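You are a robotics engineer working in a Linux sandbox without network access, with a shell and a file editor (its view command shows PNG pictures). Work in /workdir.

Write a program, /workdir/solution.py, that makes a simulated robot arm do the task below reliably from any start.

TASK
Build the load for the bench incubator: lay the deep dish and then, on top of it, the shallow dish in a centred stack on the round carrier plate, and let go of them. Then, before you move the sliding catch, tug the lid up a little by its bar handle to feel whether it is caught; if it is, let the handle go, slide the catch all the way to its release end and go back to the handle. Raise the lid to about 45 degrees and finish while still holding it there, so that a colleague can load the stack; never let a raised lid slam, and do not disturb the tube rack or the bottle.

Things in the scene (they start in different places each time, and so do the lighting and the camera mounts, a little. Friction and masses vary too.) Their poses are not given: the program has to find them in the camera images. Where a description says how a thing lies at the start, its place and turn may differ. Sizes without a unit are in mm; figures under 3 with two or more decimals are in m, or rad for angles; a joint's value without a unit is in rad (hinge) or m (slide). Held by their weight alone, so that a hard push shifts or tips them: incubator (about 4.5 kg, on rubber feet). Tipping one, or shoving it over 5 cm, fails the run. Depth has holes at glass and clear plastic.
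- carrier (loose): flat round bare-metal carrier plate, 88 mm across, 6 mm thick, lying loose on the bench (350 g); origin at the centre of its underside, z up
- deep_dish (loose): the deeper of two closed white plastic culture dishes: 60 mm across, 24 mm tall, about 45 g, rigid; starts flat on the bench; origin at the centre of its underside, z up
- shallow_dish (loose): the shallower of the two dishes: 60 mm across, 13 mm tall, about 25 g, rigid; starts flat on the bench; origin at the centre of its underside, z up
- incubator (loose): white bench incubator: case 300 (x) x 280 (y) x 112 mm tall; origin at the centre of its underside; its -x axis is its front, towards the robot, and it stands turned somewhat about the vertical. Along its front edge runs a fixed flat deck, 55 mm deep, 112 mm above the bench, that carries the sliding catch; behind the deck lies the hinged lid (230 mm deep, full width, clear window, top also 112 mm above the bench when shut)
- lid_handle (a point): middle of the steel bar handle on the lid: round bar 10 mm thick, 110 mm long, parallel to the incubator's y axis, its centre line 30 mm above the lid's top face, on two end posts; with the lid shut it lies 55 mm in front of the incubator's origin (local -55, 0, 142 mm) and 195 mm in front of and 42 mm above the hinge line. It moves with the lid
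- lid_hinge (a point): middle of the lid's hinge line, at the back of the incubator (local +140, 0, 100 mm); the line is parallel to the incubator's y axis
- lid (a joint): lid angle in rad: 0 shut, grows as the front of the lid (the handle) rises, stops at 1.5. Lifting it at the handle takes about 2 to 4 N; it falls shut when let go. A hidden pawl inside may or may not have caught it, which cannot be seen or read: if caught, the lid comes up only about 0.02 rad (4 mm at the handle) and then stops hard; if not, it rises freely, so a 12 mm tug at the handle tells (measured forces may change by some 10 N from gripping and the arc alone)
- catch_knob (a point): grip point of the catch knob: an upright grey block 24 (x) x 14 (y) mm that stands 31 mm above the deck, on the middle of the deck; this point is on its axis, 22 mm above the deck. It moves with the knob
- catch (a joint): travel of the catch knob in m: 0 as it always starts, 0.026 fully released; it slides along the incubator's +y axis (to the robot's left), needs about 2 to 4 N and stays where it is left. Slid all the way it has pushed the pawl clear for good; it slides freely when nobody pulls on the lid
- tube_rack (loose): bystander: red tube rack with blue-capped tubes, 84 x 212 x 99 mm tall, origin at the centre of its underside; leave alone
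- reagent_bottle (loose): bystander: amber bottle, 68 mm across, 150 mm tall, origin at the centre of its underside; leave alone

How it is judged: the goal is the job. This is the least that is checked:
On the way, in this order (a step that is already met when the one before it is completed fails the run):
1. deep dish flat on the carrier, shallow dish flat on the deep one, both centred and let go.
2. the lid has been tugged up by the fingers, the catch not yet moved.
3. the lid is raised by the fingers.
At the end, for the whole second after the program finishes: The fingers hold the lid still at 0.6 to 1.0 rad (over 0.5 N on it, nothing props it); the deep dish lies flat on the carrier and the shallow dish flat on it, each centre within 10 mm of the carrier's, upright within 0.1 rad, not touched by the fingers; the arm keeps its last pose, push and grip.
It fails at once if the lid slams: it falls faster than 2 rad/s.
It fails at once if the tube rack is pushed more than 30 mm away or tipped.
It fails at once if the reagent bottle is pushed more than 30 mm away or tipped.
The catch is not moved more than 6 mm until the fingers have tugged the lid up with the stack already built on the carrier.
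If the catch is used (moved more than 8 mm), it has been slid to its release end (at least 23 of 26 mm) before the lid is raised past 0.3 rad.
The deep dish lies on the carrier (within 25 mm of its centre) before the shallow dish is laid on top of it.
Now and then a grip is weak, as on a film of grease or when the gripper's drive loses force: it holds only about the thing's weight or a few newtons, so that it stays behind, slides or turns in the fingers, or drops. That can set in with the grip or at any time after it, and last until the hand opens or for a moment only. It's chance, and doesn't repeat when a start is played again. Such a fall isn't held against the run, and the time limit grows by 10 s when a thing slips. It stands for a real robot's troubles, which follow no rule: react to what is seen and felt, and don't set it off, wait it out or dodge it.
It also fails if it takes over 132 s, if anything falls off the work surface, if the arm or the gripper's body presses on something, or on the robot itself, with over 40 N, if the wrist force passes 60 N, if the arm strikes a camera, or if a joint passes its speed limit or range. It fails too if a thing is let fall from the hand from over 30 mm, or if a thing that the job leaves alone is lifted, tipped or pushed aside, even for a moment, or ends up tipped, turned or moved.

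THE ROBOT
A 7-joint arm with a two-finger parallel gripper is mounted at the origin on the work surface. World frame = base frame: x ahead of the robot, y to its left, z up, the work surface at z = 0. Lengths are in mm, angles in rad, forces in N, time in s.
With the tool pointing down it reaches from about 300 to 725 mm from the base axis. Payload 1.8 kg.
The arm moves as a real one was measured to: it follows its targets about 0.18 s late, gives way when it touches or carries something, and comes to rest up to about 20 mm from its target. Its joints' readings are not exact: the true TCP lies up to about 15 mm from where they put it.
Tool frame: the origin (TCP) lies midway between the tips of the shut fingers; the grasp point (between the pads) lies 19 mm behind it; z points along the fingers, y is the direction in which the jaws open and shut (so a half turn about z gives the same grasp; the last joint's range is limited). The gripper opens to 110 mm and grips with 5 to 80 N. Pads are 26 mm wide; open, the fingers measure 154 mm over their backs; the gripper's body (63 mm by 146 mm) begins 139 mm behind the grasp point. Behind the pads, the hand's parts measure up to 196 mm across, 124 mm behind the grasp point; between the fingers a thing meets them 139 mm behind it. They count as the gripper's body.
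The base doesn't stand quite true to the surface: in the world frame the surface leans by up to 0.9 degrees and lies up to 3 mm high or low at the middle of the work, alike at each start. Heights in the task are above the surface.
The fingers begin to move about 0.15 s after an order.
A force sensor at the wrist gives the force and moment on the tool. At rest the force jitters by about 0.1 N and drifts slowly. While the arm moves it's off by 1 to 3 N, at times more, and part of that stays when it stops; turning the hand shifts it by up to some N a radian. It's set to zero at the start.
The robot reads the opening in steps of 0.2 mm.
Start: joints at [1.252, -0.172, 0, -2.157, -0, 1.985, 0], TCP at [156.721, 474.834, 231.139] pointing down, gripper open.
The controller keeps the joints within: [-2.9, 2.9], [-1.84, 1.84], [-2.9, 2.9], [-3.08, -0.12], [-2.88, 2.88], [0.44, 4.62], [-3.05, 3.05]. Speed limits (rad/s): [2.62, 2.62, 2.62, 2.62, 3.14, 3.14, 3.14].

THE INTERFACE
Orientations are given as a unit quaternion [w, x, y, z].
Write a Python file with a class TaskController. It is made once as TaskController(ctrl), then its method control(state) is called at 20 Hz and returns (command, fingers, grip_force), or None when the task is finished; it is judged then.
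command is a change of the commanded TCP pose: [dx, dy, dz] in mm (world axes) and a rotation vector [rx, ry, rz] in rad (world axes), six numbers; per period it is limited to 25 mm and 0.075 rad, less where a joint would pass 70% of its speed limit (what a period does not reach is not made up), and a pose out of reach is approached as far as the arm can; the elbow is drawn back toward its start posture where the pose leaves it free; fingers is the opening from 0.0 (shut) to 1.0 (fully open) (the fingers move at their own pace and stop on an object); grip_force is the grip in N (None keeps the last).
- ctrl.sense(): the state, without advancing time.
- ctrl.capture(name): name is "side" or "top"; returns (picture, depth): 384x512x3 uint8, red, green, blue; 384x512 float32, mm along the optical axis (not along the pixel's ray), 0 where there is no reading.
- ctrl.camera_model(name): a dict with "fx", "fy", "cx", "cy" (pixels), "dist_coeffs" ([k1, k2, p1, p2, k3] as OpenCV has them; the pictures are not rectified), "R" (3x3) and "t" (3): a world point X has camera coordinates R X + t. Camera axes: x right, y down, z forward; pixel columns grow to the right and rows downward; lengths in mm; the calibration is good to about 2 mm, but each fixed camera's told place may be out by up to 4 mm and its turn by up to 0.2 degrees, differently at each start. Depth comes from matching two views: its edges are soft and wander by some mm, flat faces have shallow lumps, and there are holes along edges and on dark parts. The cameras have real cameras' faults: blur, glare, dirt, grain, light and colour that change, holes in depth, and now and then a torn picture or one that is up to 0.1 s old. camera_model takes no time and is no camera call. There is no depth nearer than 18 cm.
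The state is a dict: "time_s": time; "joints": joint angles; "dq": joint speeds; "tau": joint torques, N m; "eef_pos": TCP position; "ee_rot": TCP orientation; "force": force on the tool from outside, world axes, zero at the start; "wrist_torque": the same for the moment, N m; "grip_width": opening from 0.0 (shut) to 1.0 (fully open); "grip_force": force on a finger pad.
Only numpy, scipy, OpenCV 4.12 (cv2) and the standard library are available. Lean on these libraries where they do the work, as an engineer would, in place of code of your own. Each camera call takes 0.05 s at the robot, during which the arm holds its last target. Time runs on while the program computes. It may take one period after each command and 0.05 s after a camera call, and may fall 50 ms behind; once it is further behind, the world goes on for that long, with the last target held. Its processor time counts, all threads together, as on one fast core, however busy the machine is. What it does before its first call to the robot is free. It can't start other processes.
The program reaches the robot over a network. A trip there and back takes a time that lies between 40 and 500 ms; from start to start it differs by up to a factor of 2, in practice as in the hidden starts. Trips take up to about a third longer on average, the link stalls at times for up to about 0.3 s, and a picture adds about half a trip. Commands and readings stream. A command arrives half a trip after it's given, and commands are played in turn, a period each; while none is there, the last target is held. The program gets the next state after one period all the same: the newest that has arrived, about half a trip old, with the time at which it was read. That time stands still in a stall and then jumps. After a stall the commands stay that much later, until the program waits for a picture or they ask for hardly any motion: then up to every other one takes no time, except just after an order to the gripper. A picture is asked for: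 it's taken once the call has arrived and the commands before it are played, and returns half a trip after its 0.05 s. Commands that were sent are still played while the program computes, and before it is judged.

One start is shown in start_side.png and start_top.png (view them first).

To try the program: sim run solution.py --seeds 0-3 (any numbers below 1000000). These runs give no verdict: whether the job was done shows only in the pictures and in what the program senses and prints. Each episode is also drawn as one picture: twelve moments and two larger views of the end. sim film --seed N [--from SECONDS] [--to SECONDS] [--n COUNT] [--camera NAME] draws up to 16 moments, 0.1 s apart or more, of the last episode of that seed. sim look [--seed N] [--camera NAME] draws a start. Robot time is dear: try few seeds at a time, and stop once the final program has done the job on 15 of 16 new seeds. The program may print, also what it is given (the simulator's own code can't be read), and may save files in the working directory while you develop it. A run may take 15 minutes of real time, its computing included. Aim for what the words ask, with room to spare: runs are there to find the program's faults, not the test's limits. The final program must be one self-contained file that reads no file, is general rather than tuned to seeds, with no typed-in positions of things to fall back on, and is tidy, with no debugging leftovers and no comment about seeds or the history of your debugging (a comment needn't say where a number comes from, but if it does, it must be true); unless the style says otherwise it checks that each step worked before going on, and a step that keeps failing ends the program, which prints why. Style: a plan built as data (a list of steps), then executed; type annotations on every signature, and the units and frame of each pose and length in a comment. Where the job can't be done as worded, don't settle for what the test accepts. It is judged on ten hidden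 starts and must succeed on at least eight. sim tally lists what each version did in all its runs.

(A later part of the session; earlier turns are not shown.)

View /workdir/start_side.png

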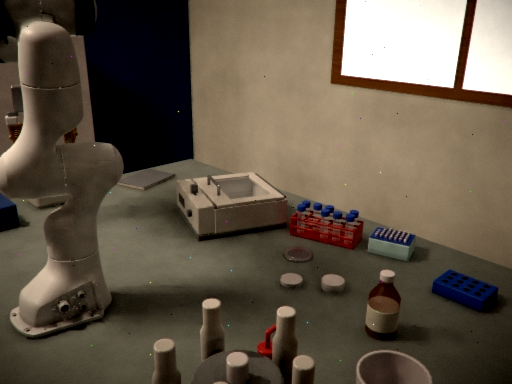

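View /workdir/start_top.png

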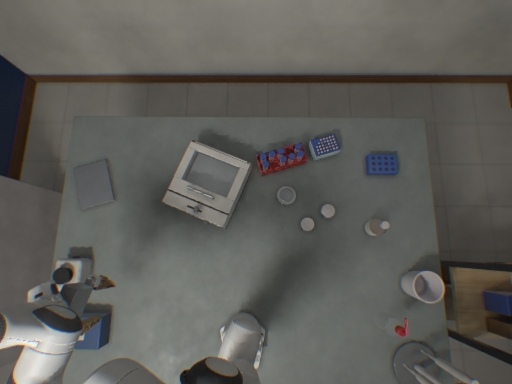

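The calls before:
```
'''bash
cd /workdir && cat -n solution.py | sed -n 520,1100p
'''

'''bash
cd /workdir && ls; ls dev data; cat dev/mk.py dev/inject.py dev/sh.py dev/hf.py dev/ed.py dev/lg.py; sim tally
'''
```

```text
   520	    middle = np.vstack(parts).mean(axis=0)
   521	    pixels, _, contrast = view.match(parts, middle, 6)
   522	    if contrast < 1.4:
   523	        raise StepFailed("the two cameras' pictures cannot be matched")
   524	    camera.t = camera.t + camera.R @ (camera.shifted(middle, pixels) - middle)
   525	    points = view.points
   526	    heights = bench.height(points)
   527	    around = (np.linalg.norm(points[..., :2] - middle[:2], axis=-1) < 220) & (np.abs(heights) < 10)
   528	    seen = camera.at_z(middle, middle[2] + np.median(heights[around]))
   529	    camera.t = camera.t + camera.R @ (seen - middle)
   530	
   531	
   532	def find_hand(view: View, tcp: Array, turn: Rotation, opening: float,
   533	              reach: int) -> tuple[Array, float] | None:
   534	    """How the hand is seen to differ from a guess, or None if the picture is unclear.
   535	
   536	    Searches within `reach` pixels of `tcp` (mm, world) and `turn`; `opening` in mm. Returns the
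   537	    shift (mm, world) of the hand's middle and its roll (rad) about the line of sight.
   538	    """
   539	    camera = view.camera
   540	    parts = [tcp + turn.apply(part) for part in hand_parts(opening)]
   541	    middle = tcp + turn.apply(HAND_MIDDLE)
   542	    pixels, roll, contrast = view.match(parts, middle, reach, 0.05)
   543	    rolled = Rotation.from_rotvec(roll * unit(middle - camera.place))
   544	    excess = view.depth_excess(camera.shifted(middle, pixels) + rolled.apply(parts[0] - middle))
   545	    if contrast < 1.4 or np.isnan(excess):
   546	        return None
   547	    return camera.shifted(middle, pixels, excess) - middle, roll
   548	
   549	
   550	# ---------------------------------------------------------------------------------- the arm
   551	
   552	class Calibration:
   553	    """Kalman filter for what the readings miss: seven joint offsets (rad) and a shift (mm, world)."""
   554	
   555	    def __init__(self) -> None:
   556	        self.errors = np.zeros(10)
   557	        self.covariance = np.diag([0.015] * 7 + [4.0] * 3) ** 2
   558	
   559	    @staticmethod
   560	    def effect(joints: Array, point: Array) -> Array:
   561	        """6 x 10: how each error shifts (mm) and turns (rad) the hand at `point` (mm, world)."""
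   562	        effect = np.hstack([np.zeros((6, 7)), np.eye(6, 3)])
   563	        origin, frame = np.zeros(3), np.eye(3)
   564	        turns = Rotation.from_euler("XZ", np.column_stack([np.array(LINKS)[:, 2] * np.pi / 2, joints]))
   565	        for i, ((a, d, _), turn) in enumerate(zip(LINKS, turns.as_matrix())):
   566	            origin, frame = origin + a * frame[:, 0], frame @ turn
   567	            origin = origin + d * frame[:, 2]
   568	            effect[:, i] = np.concatenate([np.cross(frame[:, 2], point - origin), frame[:, 2]])
   569	        return effect
   570	
   571	    def correction(self, state: dict[str, Any]) -> Array:
   572	        """True minus read TCP pose in a state: a shift (mm) and a rotation vector (rad), world."""
   573	        return self.effect(state["joints"], state["eef_pos"]) @ self.errors
   574	
   575	    def observe(self, rows: Array, surprises: Array, sigmas: Sequence[float]) -> None:
   576	        """Take in measurements of `rows @ errors`, given by how much each exceeds the estimate."""
   577	        self.covariance[7:, 7:] += 0.5 ** 2 * np.eye(3)   # play in the joints, mm
   578	        spread = rows @ self.covariance @ rows.T + np.diag(sigmas) ** 2
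   579	        spread += np.diag(np.maximum((surprises / 4) ** 2 - np.diag(spread), 0))   # outliers count less
   580	        gain = np.linalg.solve(spread, rows @ self.covariance).T
   581	        self.errors = self.errors + gain @ surprises
   582	        self.covariance = self.covariance - gain @ rows @ self.covariance
   583	
   584	
   585	class Arm:
   586	    """Movements in the world frame, for an arm that is late, soft, sticky and inexactly read."""
   587	
   588	    def __init__(self, state: dict[str, Any]) -> None:
   589	        self.state = state
   590	        self.recent: deque[dict[str, Any]] = deque([state], maxlen=4)
   591	        self.calibration = Calibration()
   592	        self.offset = np.zeros(3)                  # mm: world minus reading, at the TCP
   593	        self.lean = Rotation.identity()            # from the read to the true orientation
   594	        self.target = self.reading.copy()          # mm, reading frame: the commanded TCP
   595	        self.target_turn = self.reading_turn       # reading frame
   596	        self.trim = np.zeros(3)                    # mm, world: lead of the target that steers the arm
   597	        self.jaws = JAW_TRAVEL                     # mm, ordered opening
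   598	        self.grip = DISH_GRIP                      # N
   599	        self.holding: float | None = None          # mm: opening on what the fingers hold
   600	        self.force_zero = np.zeros(3)              # N, world
   601	        self.round_trip = 0.5                      # s, of the link to the robot
   602	        self.last_moved = -np.inf                  # s: time of the newest state at the last movement
   603	
   604	    def update(self, state: dict[str, Any]) -> None:
   605	        self.state = state
   606	        if state["time_s"] > self.recent[-1]["time_s"]:
   607	            self.recent.append(state)
   608	        correction = self.calibration.correction(state)
   609	        self.offset, self.lean = correction[:3], Rotation.from_rotvec(correction[3:])
   610	
   611	    @property
   612	    def time(self) -> float:
   613	        return self.state["time_s"]
   614	
   615	    @property
   616	    def reading(self) -> Array:
   617	        """The TCP in mm, reading frame."""
   618	        return np.asarray(self.state["eef_pos"], float)
   619	
   620	    @property
   621	    def reading_turn(self) -> Rotation:
   622	        return Rotation.from_quat(np.roll(self.state["ee_rot"], -1))
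   623	
   624	    @property
   625	    def position(self) -> Array:
   626	        """The TCP in mm, world."""
   627	        return self.reading + self.offset
   628	
   629	    @property
   630	    def turn(self) -> Rotation:
   631	        """The tool's orientation, world."""
   632	        return self.lean * self.reading_turn
   633	
   634	    @property
   635	    def aim(self) -> Array:
   636	        """The commanded TCP in mm, world."""
   637	        return self.target + self.offset
   638	
   639	    @property
   640	    def opening(self) -> float:
   641	        """mm."""
   642	        return self.state["grip_width"] * JAW_TRAVEL
   643	
   644	    @property
   645	    def force(self) -> Array:
   646	        """Force on the hand (N, world) since it was last zeroed, lightly smoothed."""
   647	        return np.mean([state["force"] for state in list(self.recent)[-2:]], axis=0) - self.force_zero
   648	
   649	    @property
   650	    def grip_is_weak(self) -> bool:
   651	        return self.state["grip_force"] < 0.5 * self.grip
   652	
   653	    def zero_force(self) -> None:
   654	        self.force_zero = np.mean([state["force"] for state in self.recent], axis=0)
   655	
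   656	    def observe(self, rows: Array, surprises: Array, sigmas: Sequence[float]) -> None:
   657	        """Improve the calibration; see `Calibration.observe`."""
   658	        self.calibration.observe(rows, surprises, sigmas)
   659	        self.update(self.state)
   660	
   661	    def send(self, target: Array, turn: Rotation | None = None) -> Motion:
   662	        """One period's command towards a pose (mm, reading frame); watches the grip and the force."""
   663	        turn = self.target_turn if turn is None else turn
   664	        command = np.concatenate([target - self.target, (turn * self.target_turn.inv()).as_rotvec()])
   665	        if np.abs(command).max() > 1e-6:
   666	            self.last_moved = self.time
   667	        self.target, self.target_turn = target, turn
   668	        before = np.linalg.norm(self.state["force"])
   669	        yield command
   670	        if self.holding is not None and self.opening < self.holding - min(8.0, 0.7 * self.holding):
   671	            self.holding = None
   672	            raise StepFailed("it slipped out of the fingers")
   673	        if np.linalg.norm(self.state["force"]) > MAX_FORCE >= before:
   674	            raise StepFailed("the hand met something")
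   675	
   676	    def wait(self, duration: float) -> Motion:
   677	        """Hold the target for `duration` s."""
   678	        for _ in range(int(round(duration / PERIOD))):
   679	            yield from self.send(self.target)
   680	
   681	    def settle(self) -> Motion:
   682	        """Wait until the last command has been played and the readings have come to rest."""
   683	        for _ in range(50):
   684	            first, last = self.recent[0], self.recent[-1]
   685	            moved = np.linalg.norm(last["eef_pos"] - first["eef_pos"])
   686	            if (self.time > self.last_moved + self.round_trip + 0.3
   687	                    and moved <= 4.0 * (last["time_s"] - first["time_s"])):
   688	                return
   689	            yield from self.send(self.target)
   690	
   691	    def glide(self, goal: Array, turn: Rotation | None = None, speed: float = 450.0) -> Motion:
   692	        """Move the target smoothly to `goal` (mm, world) and `turn`, at most at `speed` mm/s."""
   693	        start, end = self.target, goal - self.offset
   694	        end_turn = self.target_turn if turn is None else self.lean.inv() * turn
   695	        turns = Slerp([0, 1], Rotation.concatenate([self.target_turn, end_turn]))
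   696	        way = [swing(start, end, share) for share in np.linspace(0, 1, 6)]
   697	        length = np.linalg.norm(np.diff(way, axis=0), axis=1).sum()
   698	        angle = (end_turn * self.target_turn.inv()).magnitude()
   699	        for share in eased(max(np.pi / 2 * length / speed, np.pi / 2 * angle / 1.3,
   700	                               np.sqrt(length / 250))):
   701	            yield from self.send(swing(start, end, share), turns(min(share, 1.0)))
   702	
   703	    def shift(self, step: Array, speed: float = 450.0) -> Motion:
   704	        """Move the target by `step` (mm, world)."""
   705	        yield from self.glide(self.aim + step, speed=speed)
   706	
   707	    def hover(self, goal: Array, turn: Rotation | None = None, speed: float = 450.0) -> Motion:
   708	        """Glide so that the arm itself, which sags, ends near `goal` (mm, world)."""
   709	        self.trim = SAG * heading(azimuth(goal))
   710	        yield from self.glide(goal + self.trim + SAG * UP, turn, speed)
   711	
   712	    def creep(self, direction: Array, speed: float, distance: float, force: float,
   713	              through: Array | None = None, arrived: Callable[[], bool] = lambda: False) -> Motion:
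   714	        """Move in a world direction at `speed` mm/s until `force` N resists; says whether it did.
   715	
   716	        Ends otherwise when the target has gone `distance` mm, or on `arrived`. The target's lead
   717	        over the arm is bounded, which bounds the force however late the readings come. With
   718	        `through` (mm, world) the arm is steered onto the line through that point: sliding joints
   719	        can be steered finely, resting ones stick.
   720	        """
   721	        sideways = np.eye(3) - np.outer(direction, direction)
   722	        for _ in range(int((distance / speed + 2.0) / PERIOD)):
   723	            if -self.force @ direction > force:
   724	                return True
   725	            if distance <= 0 or arrived():
   726	                break
   727	            room = 22.0 + 2 * force - (self.target - self.reading) @ direction
   728	            advance = float(np.clip(room, 0, min(speed * PERIOD, distance)))
   729	            distance -= advance
   730	            step = advance * direction
   731	            if through is not None:
   732	                error = sideways @ (through - self.position)
   733	                self.trim = np.clip(self.trim + 1.1 * PERIOD * error, -14, 14)
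   734	                step += np.clip(sideways @ (through - self.aim + self.trim) + 0.45 * error, -2, 2)
   735	            yield from self.send(self.target + step)
   736	        return False
   737	
   738	    def approach(self, goal: Array, direction: Array, speed: float, force: float) -> Motion:
   739	        """Creep to rest at `goal` (mm, world); says whether `force` N stopped the arm before it."""
   740	        distance = (goal - self.aim) @ direction - 1
   741	        for _ in range(3):
   742	            if (yield from self.creep(direction, speed, distance, force, goal)):
   743	                return True
   744	            yield from self.settle()
   745	            if -self.force @ direction > force / 2:
   746	                return True
   747	            distance = (goal - self.position) @ direction
   748	            if distance < 1.5:
   749	                break
   750	        return False
   751	
   752	    def move_jaws(self, opening: float, speed: float = 80.0) -> Motion:
   753	        """Order the jaws to `opening` mm at `speed` mm/s."""
   754	        while abs(opening - self.jaws) > 1e-6:
   755	            self.jaws += float(np.clip(opening - self.jaws, -speed * PERIOD, speed * PERIOD))
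   756	            yield from self.send(self.target)
   757	
   758	    def grasp(self, width: float, grip: float) -> Motion:
   759	        """Close on a thing `width` mm wide with `grip` N, and check that it is held."""
   760	        self.grip = grip
   761	        yield from self.move_jaws(max(width - 8, 0.0), 60.0)
   762	        self.jaws = 0.0
   763	        for _ in range(40):
   764	            yield from self.wait(PERIOD)
   765	            if (self.state["grip_force"] > 0.7 * grip
   766	                    and abs(self.recent[-2]["grip_width"] * JAW_TRAVEL - self.opening) < 0.5):
   767	                break
   768	        # The fingers bend, so the opening reads a few mm less than the thing's width.
   769	        if not width - 8 < self.opening < width + 4:
   770	            raise StepFailed(f"the fingers closed to {self.opening:.0f} mm, not {width:.0f} mm")
   771	        if self.grip_is_weak:
   772	            raise StepFailed("the grip is weak")
   773	        self.holding = self.opening
   774	
   775	    def release(self, opening: float) -> Motion:
   776	        """Open the jaws gently to `opening` mm, and check that they did."""
   777	        self.holding = None
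   778	        self.jaws = min(self.opening, opening)
   779	        yield from self.move_jaws(opening)
   780	        for _ in range(50):
   781	            if self.opening > opening - 8:
   782	                return
   783	            yield from self.wait(PERIOD)
   784	        raise StepFailed("the fingers do not open")
   785	
   786	
   787	# ---------------------------------------------------------------------------------- the job
< truncated lines 269-345 >
...hes = find_dishes(top, bench, self.carrier)
   865	        if len(self.dishes) < 2:
   866	            raise StepFailed("the two dishes are not both seen")
   867	        tops = {CARRIER: self.carrier}
   868	        tops.update({dish: bench.point(top, dish.thickness) for dish, top in self.dishes.items()})
   869	        self.fixtures = find_obstacles(top, bench, self.case, list(tops.values()))
   870	        register(side, bench, [rim(centre, disc.radius) for disc, centre in tops.items()])
   871	
   872	    def look_at_hand(self) -> Motion:
   873	        """Correct the arm's readings, where it now stands, by the side camera."""
   874	        arm, camera = self.arm, self.cameras["side"]
   875	        for _ in range(3):
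   876	            yield from arm.settle()
   877	            view = self.look("side")
   878	            seen = find_hand(view, arm.position, arm.turn, arm.opening, 6 if self.hand_seen else 10)
   879	            if seen is None:
   880	                continue
   881	            shift, roll = seen
   882	            middle, body = arm.position + arm.turn.apply([HAND_MIDDLE, np.mean(BODY, axis=0)])
   883	            sight = unit(middle - camera.place)
   884	            across = unit(np.cross(sight, UP))
   885	            upward = np.cross(across, sight)
   886	            at_middle, at_body = (Calibration.effect(arm.state["joints"], at) for at in (middle, body))
   887	            arm.observe(np.array([across @ at_middle[:3], upward @ at_middle[:3], sight @ at_body[:3],
   888	                                  sight @ at_middle[3:]]),
   889	                        np.array([across @ shift, upward @ shift, sight @ shift, roll]),
   890	                        [0.6, 2.0, 2.5, 0.006])
   891	            self.hand_seen = True
   892	            return
   893	        if not self.hand_seen:
   894	            raise StepFailed("the hand is not seen")
   895	
   896	    def look_at_dishes(self) -> Motion:
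   897	        """Swing the empty hand out of the top camera's way and find the dishes again."""
   898	        angle = azimuth(self.carrier) + 0.45
   899	        aside = self.bench.point(400 * heading(angle), SAFE_HEIGHT)   # mm, world
   900	        yield from self.arm.glide(self.bench.point(self.arm.aim, SAFE_HEIGHT))
   901	        yield from self.arm.glide(aside)
   902	        yield from self.arm.wait(0.2)
   903	        view = self.look("top", 2)
   904	        self.dishes = find_dishes(view, self.bench, self.carrier)
   905	        self.overhang = find_overhang(view, self.bench, self.carrier)
   906	        self.dishes_stale = False
   907	
   908	    def look_at_lid(self) -> float:
   909	        """The lid's angle (rad); if the arm hides it, the angle at which the hand would hold it."""
   910	        seen = find_lid_angle(self.look("top"), self.case)
   911	        if seen is None:
   912	            return self.case.angle_at(self.arm.position - GRASP_DEPTH * self.fingers_direction)
   913	        return seen
   914	
   915	    # ------------------------------------------------------------------ the stack
   916	
   917	    @property
   918	    def tolerance(self) -> float:
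   919	        """How far off centre (mm) a dish may stay."""
   920	        return CENTRED if self.arm.time < LATE else CENTRED_WHEN_LATE
   921	
   922	    def obstacles(self, without: Sequence[Disc]) -> Array:
   923	        """Top points (mm, world) of everything on the bench but these discs."""
   924	        tops = {CARRIER: self.carrier, **self.dishes}
   925	        return np.vstack([self.fixtures] + [rim(top, disc.radius) for disc, top in tops.items()
   926	                                            if disc not in without])
   927	
   928	    def off_centre(self, dish: Disc) -> Array:
   929	        """A dish's offset (mm, world) from the carrier's axis; infinite unless it lies on its level."""
   930	        top = self.dishes.get(dish)
   931	        if top is None or abs(self.bench.height(top) - STACKED_ON[dish] - dish.thickness) > 4:
   932	            return np.full(3, np.inf)
   933	        return (top - self.carrier) * [1, 1, 0]
   934	
   935	    def stack_error(self, dish: Disc) -> Array:
   936	        """The worst offset (mm, world) in the stack that this dish tops."""
   937	        own = self.off_centre(dish)
   938	        covered = dish == SHALLOW and np.linalg.norm(self.overhang) > np.linalg.norm(own) + 1
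   939	        return self.overhang if covered else own
   940	
   941	    def support_height(self, dish: Disc) -> float:
   942	        """Height (mm) of what a dish lies on: the bench, the carrier or the deep dish."""
   943	        underside = self.bench.height(self.dishes[dish]) - dish.thickness
   944	        levels = (0.0, STACKED_ON[DEEP], STACKED_ON[SHALLOW])
   945	        return min(levels, key=lambda level: abs(level - underside))
   946	
   947	    def yaw_costs(self, centre: Array, height: float, opening: float, without: Sequence[Disc]) -> Array:
   948	        """How cramped the hand is at each of YAWS around `centre` (mm, world), in mm of missing room.
   949	
   950	        Its tips are `height` mm up and `opening` mm apart; the discs in `without` are no obstacle.
   951	        """
   952	        others = self.obstacles([*without, CARRIER] if height > CARRIER.thickness else without)
   953	        others = others[np.linalg.norm((others - centre)[:, :2], axis=1) < 180]
   954	        tcp = self.bench.point(centre, height)
   955	        room = np.array([clearance(others, tcp, yaw, opening) for yaw in YAWS])
   956	        twisted = np.abs(YAWS - azimuth(centre)) > 2.4   # near the last joint's limit
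   957	        return np.maximum(25 - room, 0) + 1000 * twisted
   958	
   959	    def choose_yaws(self, dish: Disc) -> tuple[float, float]:
   960	        """Tool yaws (rad) for taking and for laying a dish.
   961	
   962	        Room for the fingers counts most. Next, the same yaw for both, which cancels errors along
   963	        the pads; then jaws that travel across the side camera's view, where it measures best.
   964	        """
   965	        ends = ((self.dishes[dish], self.support_height(dish)), (self.carrier, STACKED_ON[dish]))
   966	        take, lay = (self.yaw_costs(centre, height + 2, DISH_OPENING, [dish])
   967	                     + 2 * np.abs(wrap(YAWS - azimuth(centre - self.cameras["side"].place), np.pi))
   968	                     for centre, height in ends)
   969	        total = take[:, None] + lay[None, :] + 6 * np.abs(YAWS[:, None] - YAWS[None, :])
   970	        i, j = np.unravel_index(total.argmin(), total.shape)
   971	        if max(take[i], lay[j]) >= 25:
   972	            raise StepFailed(f"there is no room for the fingers around the {dish.name}")
   973	        return float(YAWS[i]), float(YAWS[j])
   974	
   975	    def carry_height(self, grip: Grip) -> float:
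   976	        """The lowest fingertip height (mm) at which a held dish passes everything on its way."""
   977	        others = self.obstacles([grip.dish])
   978	        shares = np.linspace(0, 1, 14)
   979	        lowest = max(STACKED_ON[grip.dish], self.bench.height(self.arm.position)) + 22
   980	        for height in np.arange(lowest, SAFE_HEIGHT, 15):
   981	            start, end = (self.bench.point(at, height - 18) for at in (self.arm.position, self.carrier))
   982	            room = [clearance(others, swing(start, end, s), grip.yaw + s * (grip.place_yaw - grip.yaw),
   983	                              2 * grip.dish.radius, grip.dish.radius) for s in shares]
   984	            if min(room) > 20:
   985	                return float(height)
   986	        return SAFE_HEIGHT
   987	
   988	    def close_around(self, centre: Array, support: float, yaw: float, opening: float) -> Motion:
   989	        """Come down around a dish, to just above what it lies on, and close the jaws.
   990	
   991	        `centre` is in mm, world, the support's height and the jaws' `opening` in mm, `yaw` in rad.
   992	        """
   993	        arm, bench = self.arm, self.bench
   994	        self.dishes_stale = True
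   995	        arm.jaws = opening
   996	        yield from arm.hover(bench.point(centre, SAFE_HEIGHT), bench.upright(yaw))
   997	        if not self.hand_seen:
   998	            yield from self.look_at_hand()
   999	        above = max(support + 36, bench.height(centre) + 14)   # mm, height
  1000	        yield from arm.hover(bench.point(centre, above), bench.upright(yaw), 250)
  1001	        yield from self.look_at_hand()
  1002	        arm.zero_force()
  1003	        # The first time the fingertips go on until they touch, which fixes the hand's true height.
  1004	        goal = bench.point(centre, support + (TIPS_ABOVE if self.bench_felt else -30))
  1005	        if (yield from arm.approach(goal, -UP, 15.0, 3.0)):
  1006	            too_high = bench.height(arm.position) - support
  1007	            if too_high > (9 if self.bench_felt else 14):
  1008	                raise StepFailed(f"the fingertips touched something {too_high:.0f} mm too high")
  1009	            if not self.bench_felt:
  1010	                effect = Calibration.effect(arm.state["joints"], arm.position)
  1011	                arm.observe(effect[2:3], np.array([0.5 - too_high]), [0.7])
  1012	                self.bench_felt = True
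  1013	            yield from arm.shift(UP * (arm.position[2] + 3 * SAG - arm.aim[2]))
  1014	        elif not self.bench_felt:
  1015	            raise StepFailed("the fingertips do not find the bench")
  1016	        if np.linalg.norm((arm.position - centre)[:2]) > 8:
  1017	            raise StepFailed("the hand does not come down around the dish")
  1018	        yield from arm.grasp(2 * DEEP.radius, DISH_GRIP)
  1019	
  1020	    def take(self, dish: Disc) -> Motion:
  1021	        """Grip a dish where it lies."""
  1022	        arm = self.arm
  1023	        centre, support = self.dishes[dish], self.support_height(dish)
  1024	        if not REACH[0] < np.hypot(centre[0], centre[1]) < REACH[1]:
  1025	            raise StepFailed(f"the {dish.name} is out of reach")
  1026	        yaw, place_yaw = self.choose_yaws(dish)
  1027	        yield from self.close_around(centre, support, yaw, DISH_OPENING)
  1028	        self.grip = Grip(dish, centre, arm.state, yaw, self.bench.height(arm.position) - support, place_yaw)
  1029	
  1030	    def lay(self, grip: Grip) -> Motion:
  1031	        """Carry the held dish to the stack, set it down by feel and let go."""
  1032	        arm, bench = self.arm, self.bench
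  1033	        # Fingertip heights (mm) on the way and with the dish at rest.
  1034	        height, rest = self.carry_height(grip), STACKED_ON[grip.dish] + grip.tips_above
  1035	        yield from arm.shift(UP * (height + SAG - bench.height(arm.aim)), 150)
  1036	        yield from arm.hover(bench.point(self.carrier, height), bench.upright(grip.place_yaw), 220)
  1037	        yield from arm.hover(bench.point(self.carrier, rest + 23), speed=150)
  1038	        yield from self.look_at_hand()
  1039	        # The jaws centre the dish along their travel; along the pads it stays where it lay.
  1040	        taken_at = grip.state["eef_pos"] + arm.calibration.correction(grip.state)[:3]
  1041	        along_pads = (grip.centre - taken_at) @ heading(grip.yaw)
  1042	        spot = self.carrier - along_pads * heading(grip.place_yaw)   # mm, world
  1043	        arm.zero_force()
  1044	        if not ((yield from arm.creep(-UP, 12.0, bench.height(arm.aim) - rest - 1, 3.0, spot))
  1045	                or (yield from arm.creep(-UP, 5.0, 25.0, 1.5, spot))):
  1046	            raise StepFailed("the dish meets nothing to rest on")
  1047	        # With the pressure off, the opening fingers drag nothing along.
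  1048	        yield from arm.shift(UP * (arm.position[2] + 1.5 * SAG - arm.aim[2]))
  1049	        yield from arm.wait(0.2)
  1050	        yield from arm.release(DISH_OPENING - 4)
  1051	
  1052	    def square_up(self, error: Array) -> Motion:
  1053	        """Centre the stack: close the jaws about the carrier's axis, along `error` (mm, world)."""
  1054	        opening = min(DISH_OPENING + 1.5 * np.linalg.norm(error), JAW_TRAVEL)
  1055	        askew = np.abs(wrap(YAWS + np.pi / 2 - azimuth(error), np.pi))
  1056	        costs = self.yaw_costs(self.carrier, STACKED_ON[DEEP] + 2, opening, [DEEP, SHALLOW]) + 25 * askew
  1057	        top = self.bench.point(self.carrier, STACKED_ON[SHALLOW] + SHALLOW.thickness)
  1058	        yield from self.close_around(top, STACKED_ON[DEEP] + 2, float(YAWS[costs.argmin()]), opening)
  1059	        yield from self.arm.release(DISH_OPENING)
  1060	
  1061	    def stack(self, dishes: Sequence[Disc]) -> Motion:
  1062	        """Put right the lowest of these dishes that is not in its place, and check the top one."""
  1063	        arm, last = self.arm, dishes[-1]
  1064	        if arm.holding is None:
  1065	            if self.dishes_stale:
  1066	                yield from arm.release(DISH_OPENING)
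  1067	                yield from self.look_at_dishes()
  1068	            for dish in dishes:
  1069	                if dish in self.dishes and np.linalg.norm(self.stack_error(dish)) > self.tolerance:
  1070	                    if np.linalg.norm(self.off_centre(dish)) < NUDGE:
  1071	                        yield from self.square_up(self.stack_error(dish))
  1072	                    elif DEEP in self.dishes or self.support_height(dish) > DEEP.thickness:
  1073	                        # Either way, it is known where the deep dish lies.
  1074	                        yield from self.take(dish)
  1075	                    break
  1076	        if arm.holding is not None:
  1077	            yield from self.lay(self.grip)
  1078	        if self.dishes_stale:
  1079	            yield from self.look_at_dishes()
  1080	        error = np.linalg.norm(self.stack_error(last))
  1081	        if error == np.inf:
  1082	            self.dishes_stale = len(self.dishes) < 2
  1083	            raise StepFailed(f"the {last.name} is not seen in the stack")
  1084	        if error > self.tolerance:
  1085	            raise StepFailed(f"the stack is {error:.1f} mm off centre")
  1086	        print(f"  the stack is centred within {error:.1f} mm")
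  1087	
  1088	    # ------------------------------------------------------------------ the lid
  1089	
  1090	    @property
  1091	    def fingers_direction(self) -> Array:
  1092	        """Tool z at the incubator, world."""
  1093	        return self.case.hand_turn.apply(UP)
  1094	
  1095	    def swing_lid(self, angle: float) -> Motion:
  1096	        """Move the target along the handle's arc to a lid angle (rad)."""
  1097	        arm, case, start = self.arm, self.case, self.lid_angle
  1098	        for share in eased(0.4 + abs(angle - start) / 0.2):
  1099	            following = start + share * (angle - start)
  1100	            step = case.handle(following) - case.handle(self.lid_angle)
```

```text
data
dev
pics
solution.py
start_side.png
start_top.png
data:
L.pkl
e1.pkl
par.npy
r13195.pkl
r16065.pkl
r3297.pkl
r38394.pkl
r57805.pkl
r60458.pkl
r7232.pkl
r88677.pkl
s0.pkl
s1.pkl
s2.pkl
s3.pkl
s4.pkl
s5.pkl
s6.pkl
s7.pkl

dev:
armsim.py
bar.py
des.py
e2.py
e3.py
e4.py
e5.py
ed.py
exp1.py
fit.py
grab.py
hf.py
hv.py
inject.py
kin.py
lg.py
logged.py
mk.py
part1.py
sh.py
t1.py
t2.py
t3.py
t4.py
t5.py
t6.py
u.py
v1.py
v2.py
v3.py
v4.py
v5.py
v6.py
# builds dev/logged.py = solution + logging wrapper
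s=open('/workdir/solution.py').read()
s+='''

import pickle, os, sys, time as _t
_TC=TaskController
class _Ctrl:
    def __init__(s,c): s.c=c; s.shots=[]
    def sense(s): return s.c.sense()
    def camera_model(s,n): return s.c.camera_model(n)
    def capture(s,n):
        r=s.c.capture(n); s.shots.append((n,r,s.c.sense())); return r
class TaskController(_TC):
    def __init__(s,c):
        s.cc=_Ctrl(c); s.log=[]; super().__init__(s.cc)
    def where(s):
        g=s.motion; o=[]
        while g is not None and getattr(g,'gi_frame',None) is not None:
            o.append(g.gi_code.co_name); g=g.gi_yieldfrom
        return '/'.join(o[1:-1])
    def dump(s):
        j=s.job; cam={n:s.cc.camera_model(n) for n in('top','side')}
        tag='%d'%(abs(cam['top']['t'][0]*1000)%100000)
        pickle.dump(dict(log=s.log,shots=s.cc.shots,cam=cam,carrier=getattr(j,'carrier',None),case=(j.case.origin,j.case.turn.as_quat(),j.case.knob_y) if hasattr(j,'case') else None,side_t=j.cameras['side'].t,rt=s.arm.round_trip),open('/workdir/data/r%s.pkl'%tag,'wb')); return tag
    def control(s,st):
        try: r=super().control(st)
        except Exception:
            print('log',s.dump()); raise
        a=s.arm
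        s.log.append(dict(st=a.state,w=s.where(),target=a.target.copy(),tq=a.target_turn.as_quat(),off=a.offset.copy(),lean=a.lean.as_rotvec(),jaws=a.jaws,f0=a.force_zero.copy()))
        if r is None or (st['time_s']>128 and not hasattr(s,'dd')): s.dd=1; print('log',s.dump(),'rt %.2f'%a.round_trip)
        return r
'''
if __import__('os').path.exists('/workdir/dev/inject.py') and len(__import__('sys').argv)>1: s+=open('/workdir/dev/inject.py').read()
open('/workdir/dev/logged.py','w').write(s)

_plan=Job.plan
def plan(self):
    p=_plan(self)
    def see():
        yield from self.arm.hover(self.bench.point(self.case.handle(0.),230),self.case.hand_turn); yield from self.look_at_hand()
    return [p[0],Step('see',see)]+p[3:]
Job.plan=plan
_raise=Job.raise_lid
def raise_lid(self):
    yield from _raise(self)
    if not hasattr(self,'once'):
        self.once=1; self.arm.grip=5.; raise StepFailed('injected weak grip')
Job.raise_lid=raise_lid
import sys; sys.path.insert(0,'/workdir')
import pickle; from solution import *; from u import col
d=pickle.load(open(f'../data/r{sys.argv[1]}.pkl','rb')); A=[]; cams={n:Camera(n,d['cam'][n]) for n in('top','side')}; cams['side'].t=d['side_t']
for n,r,st in d['shots'][2:]:
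    cam=cams[n]; cu=cam.project(d['carrier']+[0,0,20]); k=6 if n=='side' else 7
    T=np.array([[k,0,150-k*cu[0]],[0,k,150-k*cu[1]]]); o=cv2.warpAffine((255*(r[0][...,::-1]/255.)**.8).astype('u1'),T,(300,300),flags=cv2.INTER_CUBIC)
    sp,_=View(cam,[r]).outline([cylinder(CARRIER,d['carrier'])])
    for q in sp: cv2.circle(o,tuple((T@np.r_[q,1]).round().astype(int).tolist()),1,(0,255,0),-1)
    cv2.putText(o,'%s %.1f'%(n,st['time_s']),(3,15),0,.5,(0,255,255)); A.append(o)
while len(A)%6: A.append(A[0]*0)
cv2.imwrite('../pics/c.png',np.vstack([np.hstack(A[i:i+6]) for i in range(0,len(A),6)]))
import sys; sys.path.insert(0,'/workdir')
import pickle; from solution import *
np.set_printoptions(suppress=True,precision=1)
A=[]
for tag in sys.argv[1:]:
  d=pickle.load(open(f'../data/r{tag}.pkl','rb')); cam=Camera('side',d['cam']['side']); cam.t=d['side_t']; L=d['log']; T=np.array([l['st']['time_s'] for l in L])
  for n,r,st in d['shots'][4:]:
    if n!='side': continue
    l=L[min(np.searchsorted(T,st['time_s'])+2,len(L)-1)]; R=Rotation.from_rotvec(l['lean'])*Rotation.from_quat(np.roll(st['ee_rot'],-1)); p=st['eef_pos']+l['off']; w=st['grip_width']*110
    v=View(cam,[r]); parts=[p+R.apply(x) for x in hand_parts(w)]; mid=p+R.apply(HAND_MIDDLE); px,roll,ct=v.match(parts,mid,6,.05); sh=find_hand(v,p,R,w,6)
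    print(tag,'%.1f'%st['time_s'],p,'off',l['off'],'px',px,'roll %.3f ct %.2f'%(roll,ct),sh and sh[0], 'ex %.1f'%v.depth_excess(parts[0]))
    ro=Rotation.from_rotvec(roll*unit(mid-cam.place)); sp,_=v.outline([cam.shifted(mid,px)+ro.apply(x-mid) for x in parts]); cu=cam.project(mid);k=3.5
    M=np.array([[k,0,150-k*cu[0]],[0,k,190-k*cu[1]]]); o=cv2.warpAffine((255*(r[0][...,::-1]/255.)**.7).astype('u1'),M,(300,380),flags=cv2.INTER_CUBIC)
    for q in sp: cv2.circle(o,tuple((M@np.r_[q,1]).round().astype(int).tolist()),1,(0,255,0),-1)
    cv2.putText(o,'%s %.1f'%(tag,st['time_s']),(3,15),0,.5,(0,255,255)); A.append(o)
while len(A)%6: A.append(A[0]*0)
cv2.imwrite('../pics/c.png',np.vstack([np.hstack(A[i:i+6]) for i in range(0,len(A),6)]))
s=open('/workdir/solution.py').read()
def rep(a,b,n=1):
    global s
    assert s.count(a)==n,(a,s.count(a)); s=s.replace(a,b)
def between(a,b,new):
    global s
    i=s.index(a); j=s.index(b,i); s=s[:i]+new+s[j:]
def save(): open('/workdir/solution.py','w').write(s)
import pickle,sys,numpy as np
from scipy.spatial.transform import Rotation as Ro
np.set_printoptions(suppress=True,precision=1,linewidth=220,floatmode='fixed',sign=' ')
d=pickle.load(open(f'/workdir/data/r{sys.argv[1]}.pkl','rb')); t0,t1=float(sys.argv[2]),float(sys.argv[3]); every=int(sys.argv[4]) if len(sys.argv)>4 else 0
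L=d['log']; print('carrier',d['carrier'])
for i,e in enumerate(L):
    st=e['st']
    if t0<=st['time_s']<=t1 and (i+1==len(L) or L[i+1]['w']!=e['w'] or (every and i%every==0)):
        R=Ro.from_quat(np.roll(st['ee_rot'],-1))
        print('%5.1f'%st['time_s'],e['w'][-38:].ljust(38),'pos',st['eef_pos']+e['off'],'lead',e['target']-st['eef_pos'],'off',e['off'],'F',st['force']-e['f0'],'w%.1f g%.0f'%(st['grip_width']*110,st['grip_force']),((Ro.from_rotvec(e['lean'])*R).as_matrix()[:2,2]*1000).round().astype(int))
version 1, dev/grab.py: 1 runs, on seeds 0; peak wrist force 0 N, highest fall 0 mm, largest shift of a thing to be left alone 0 mm
version 2, dev/grab.py: 7 runs, on seeds 1-7; peak wrist force 0 N, highest fall 0 mm, largest shift of a thing to be left alone 0 mm
version 3, dev/exp1.py: 1 runs, on seeds 0; peak wrist force 21 N, highest fall 0 mm, largest shift of a thing to be left alone 0 mm
version 4, dev/logged.py: 1 runs, on seeds 0; peak wrist force 8 N, highest fall 0 mm, largest shift of a thing to be left alone 0 mm
version 5, dev/logged.py: 2 runs, on seeds 0-1; peak wrist force 8 N, highest fall 0 mm, largest shift of a thing to be left alone 0 mm
version 6, dev/logged.py: 4 runs, on seeds 1-4; peak wrist force 16 N, highest fall 0 mm, largest shift of a thing to be left alone 0 mm
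version 7, dev/logged.py: 2 runs, on seeds 5-6; peak wrist force 14 N, highest fall 0 mm, largest shift of a thing to be left alone 0 mm
version 8, dev/logged.py: 1 runs, on seeds 7; peak wrist force 16 N, highest fall 0 mm, largest shift of a thing to be left alone 0 mm
version 9, solution.py as it stands: 4 runs, on seeds 100-103; peak wrist force 14 N, highest fall 0 mm, largest shift of a thing to be left alone 0 mm
```

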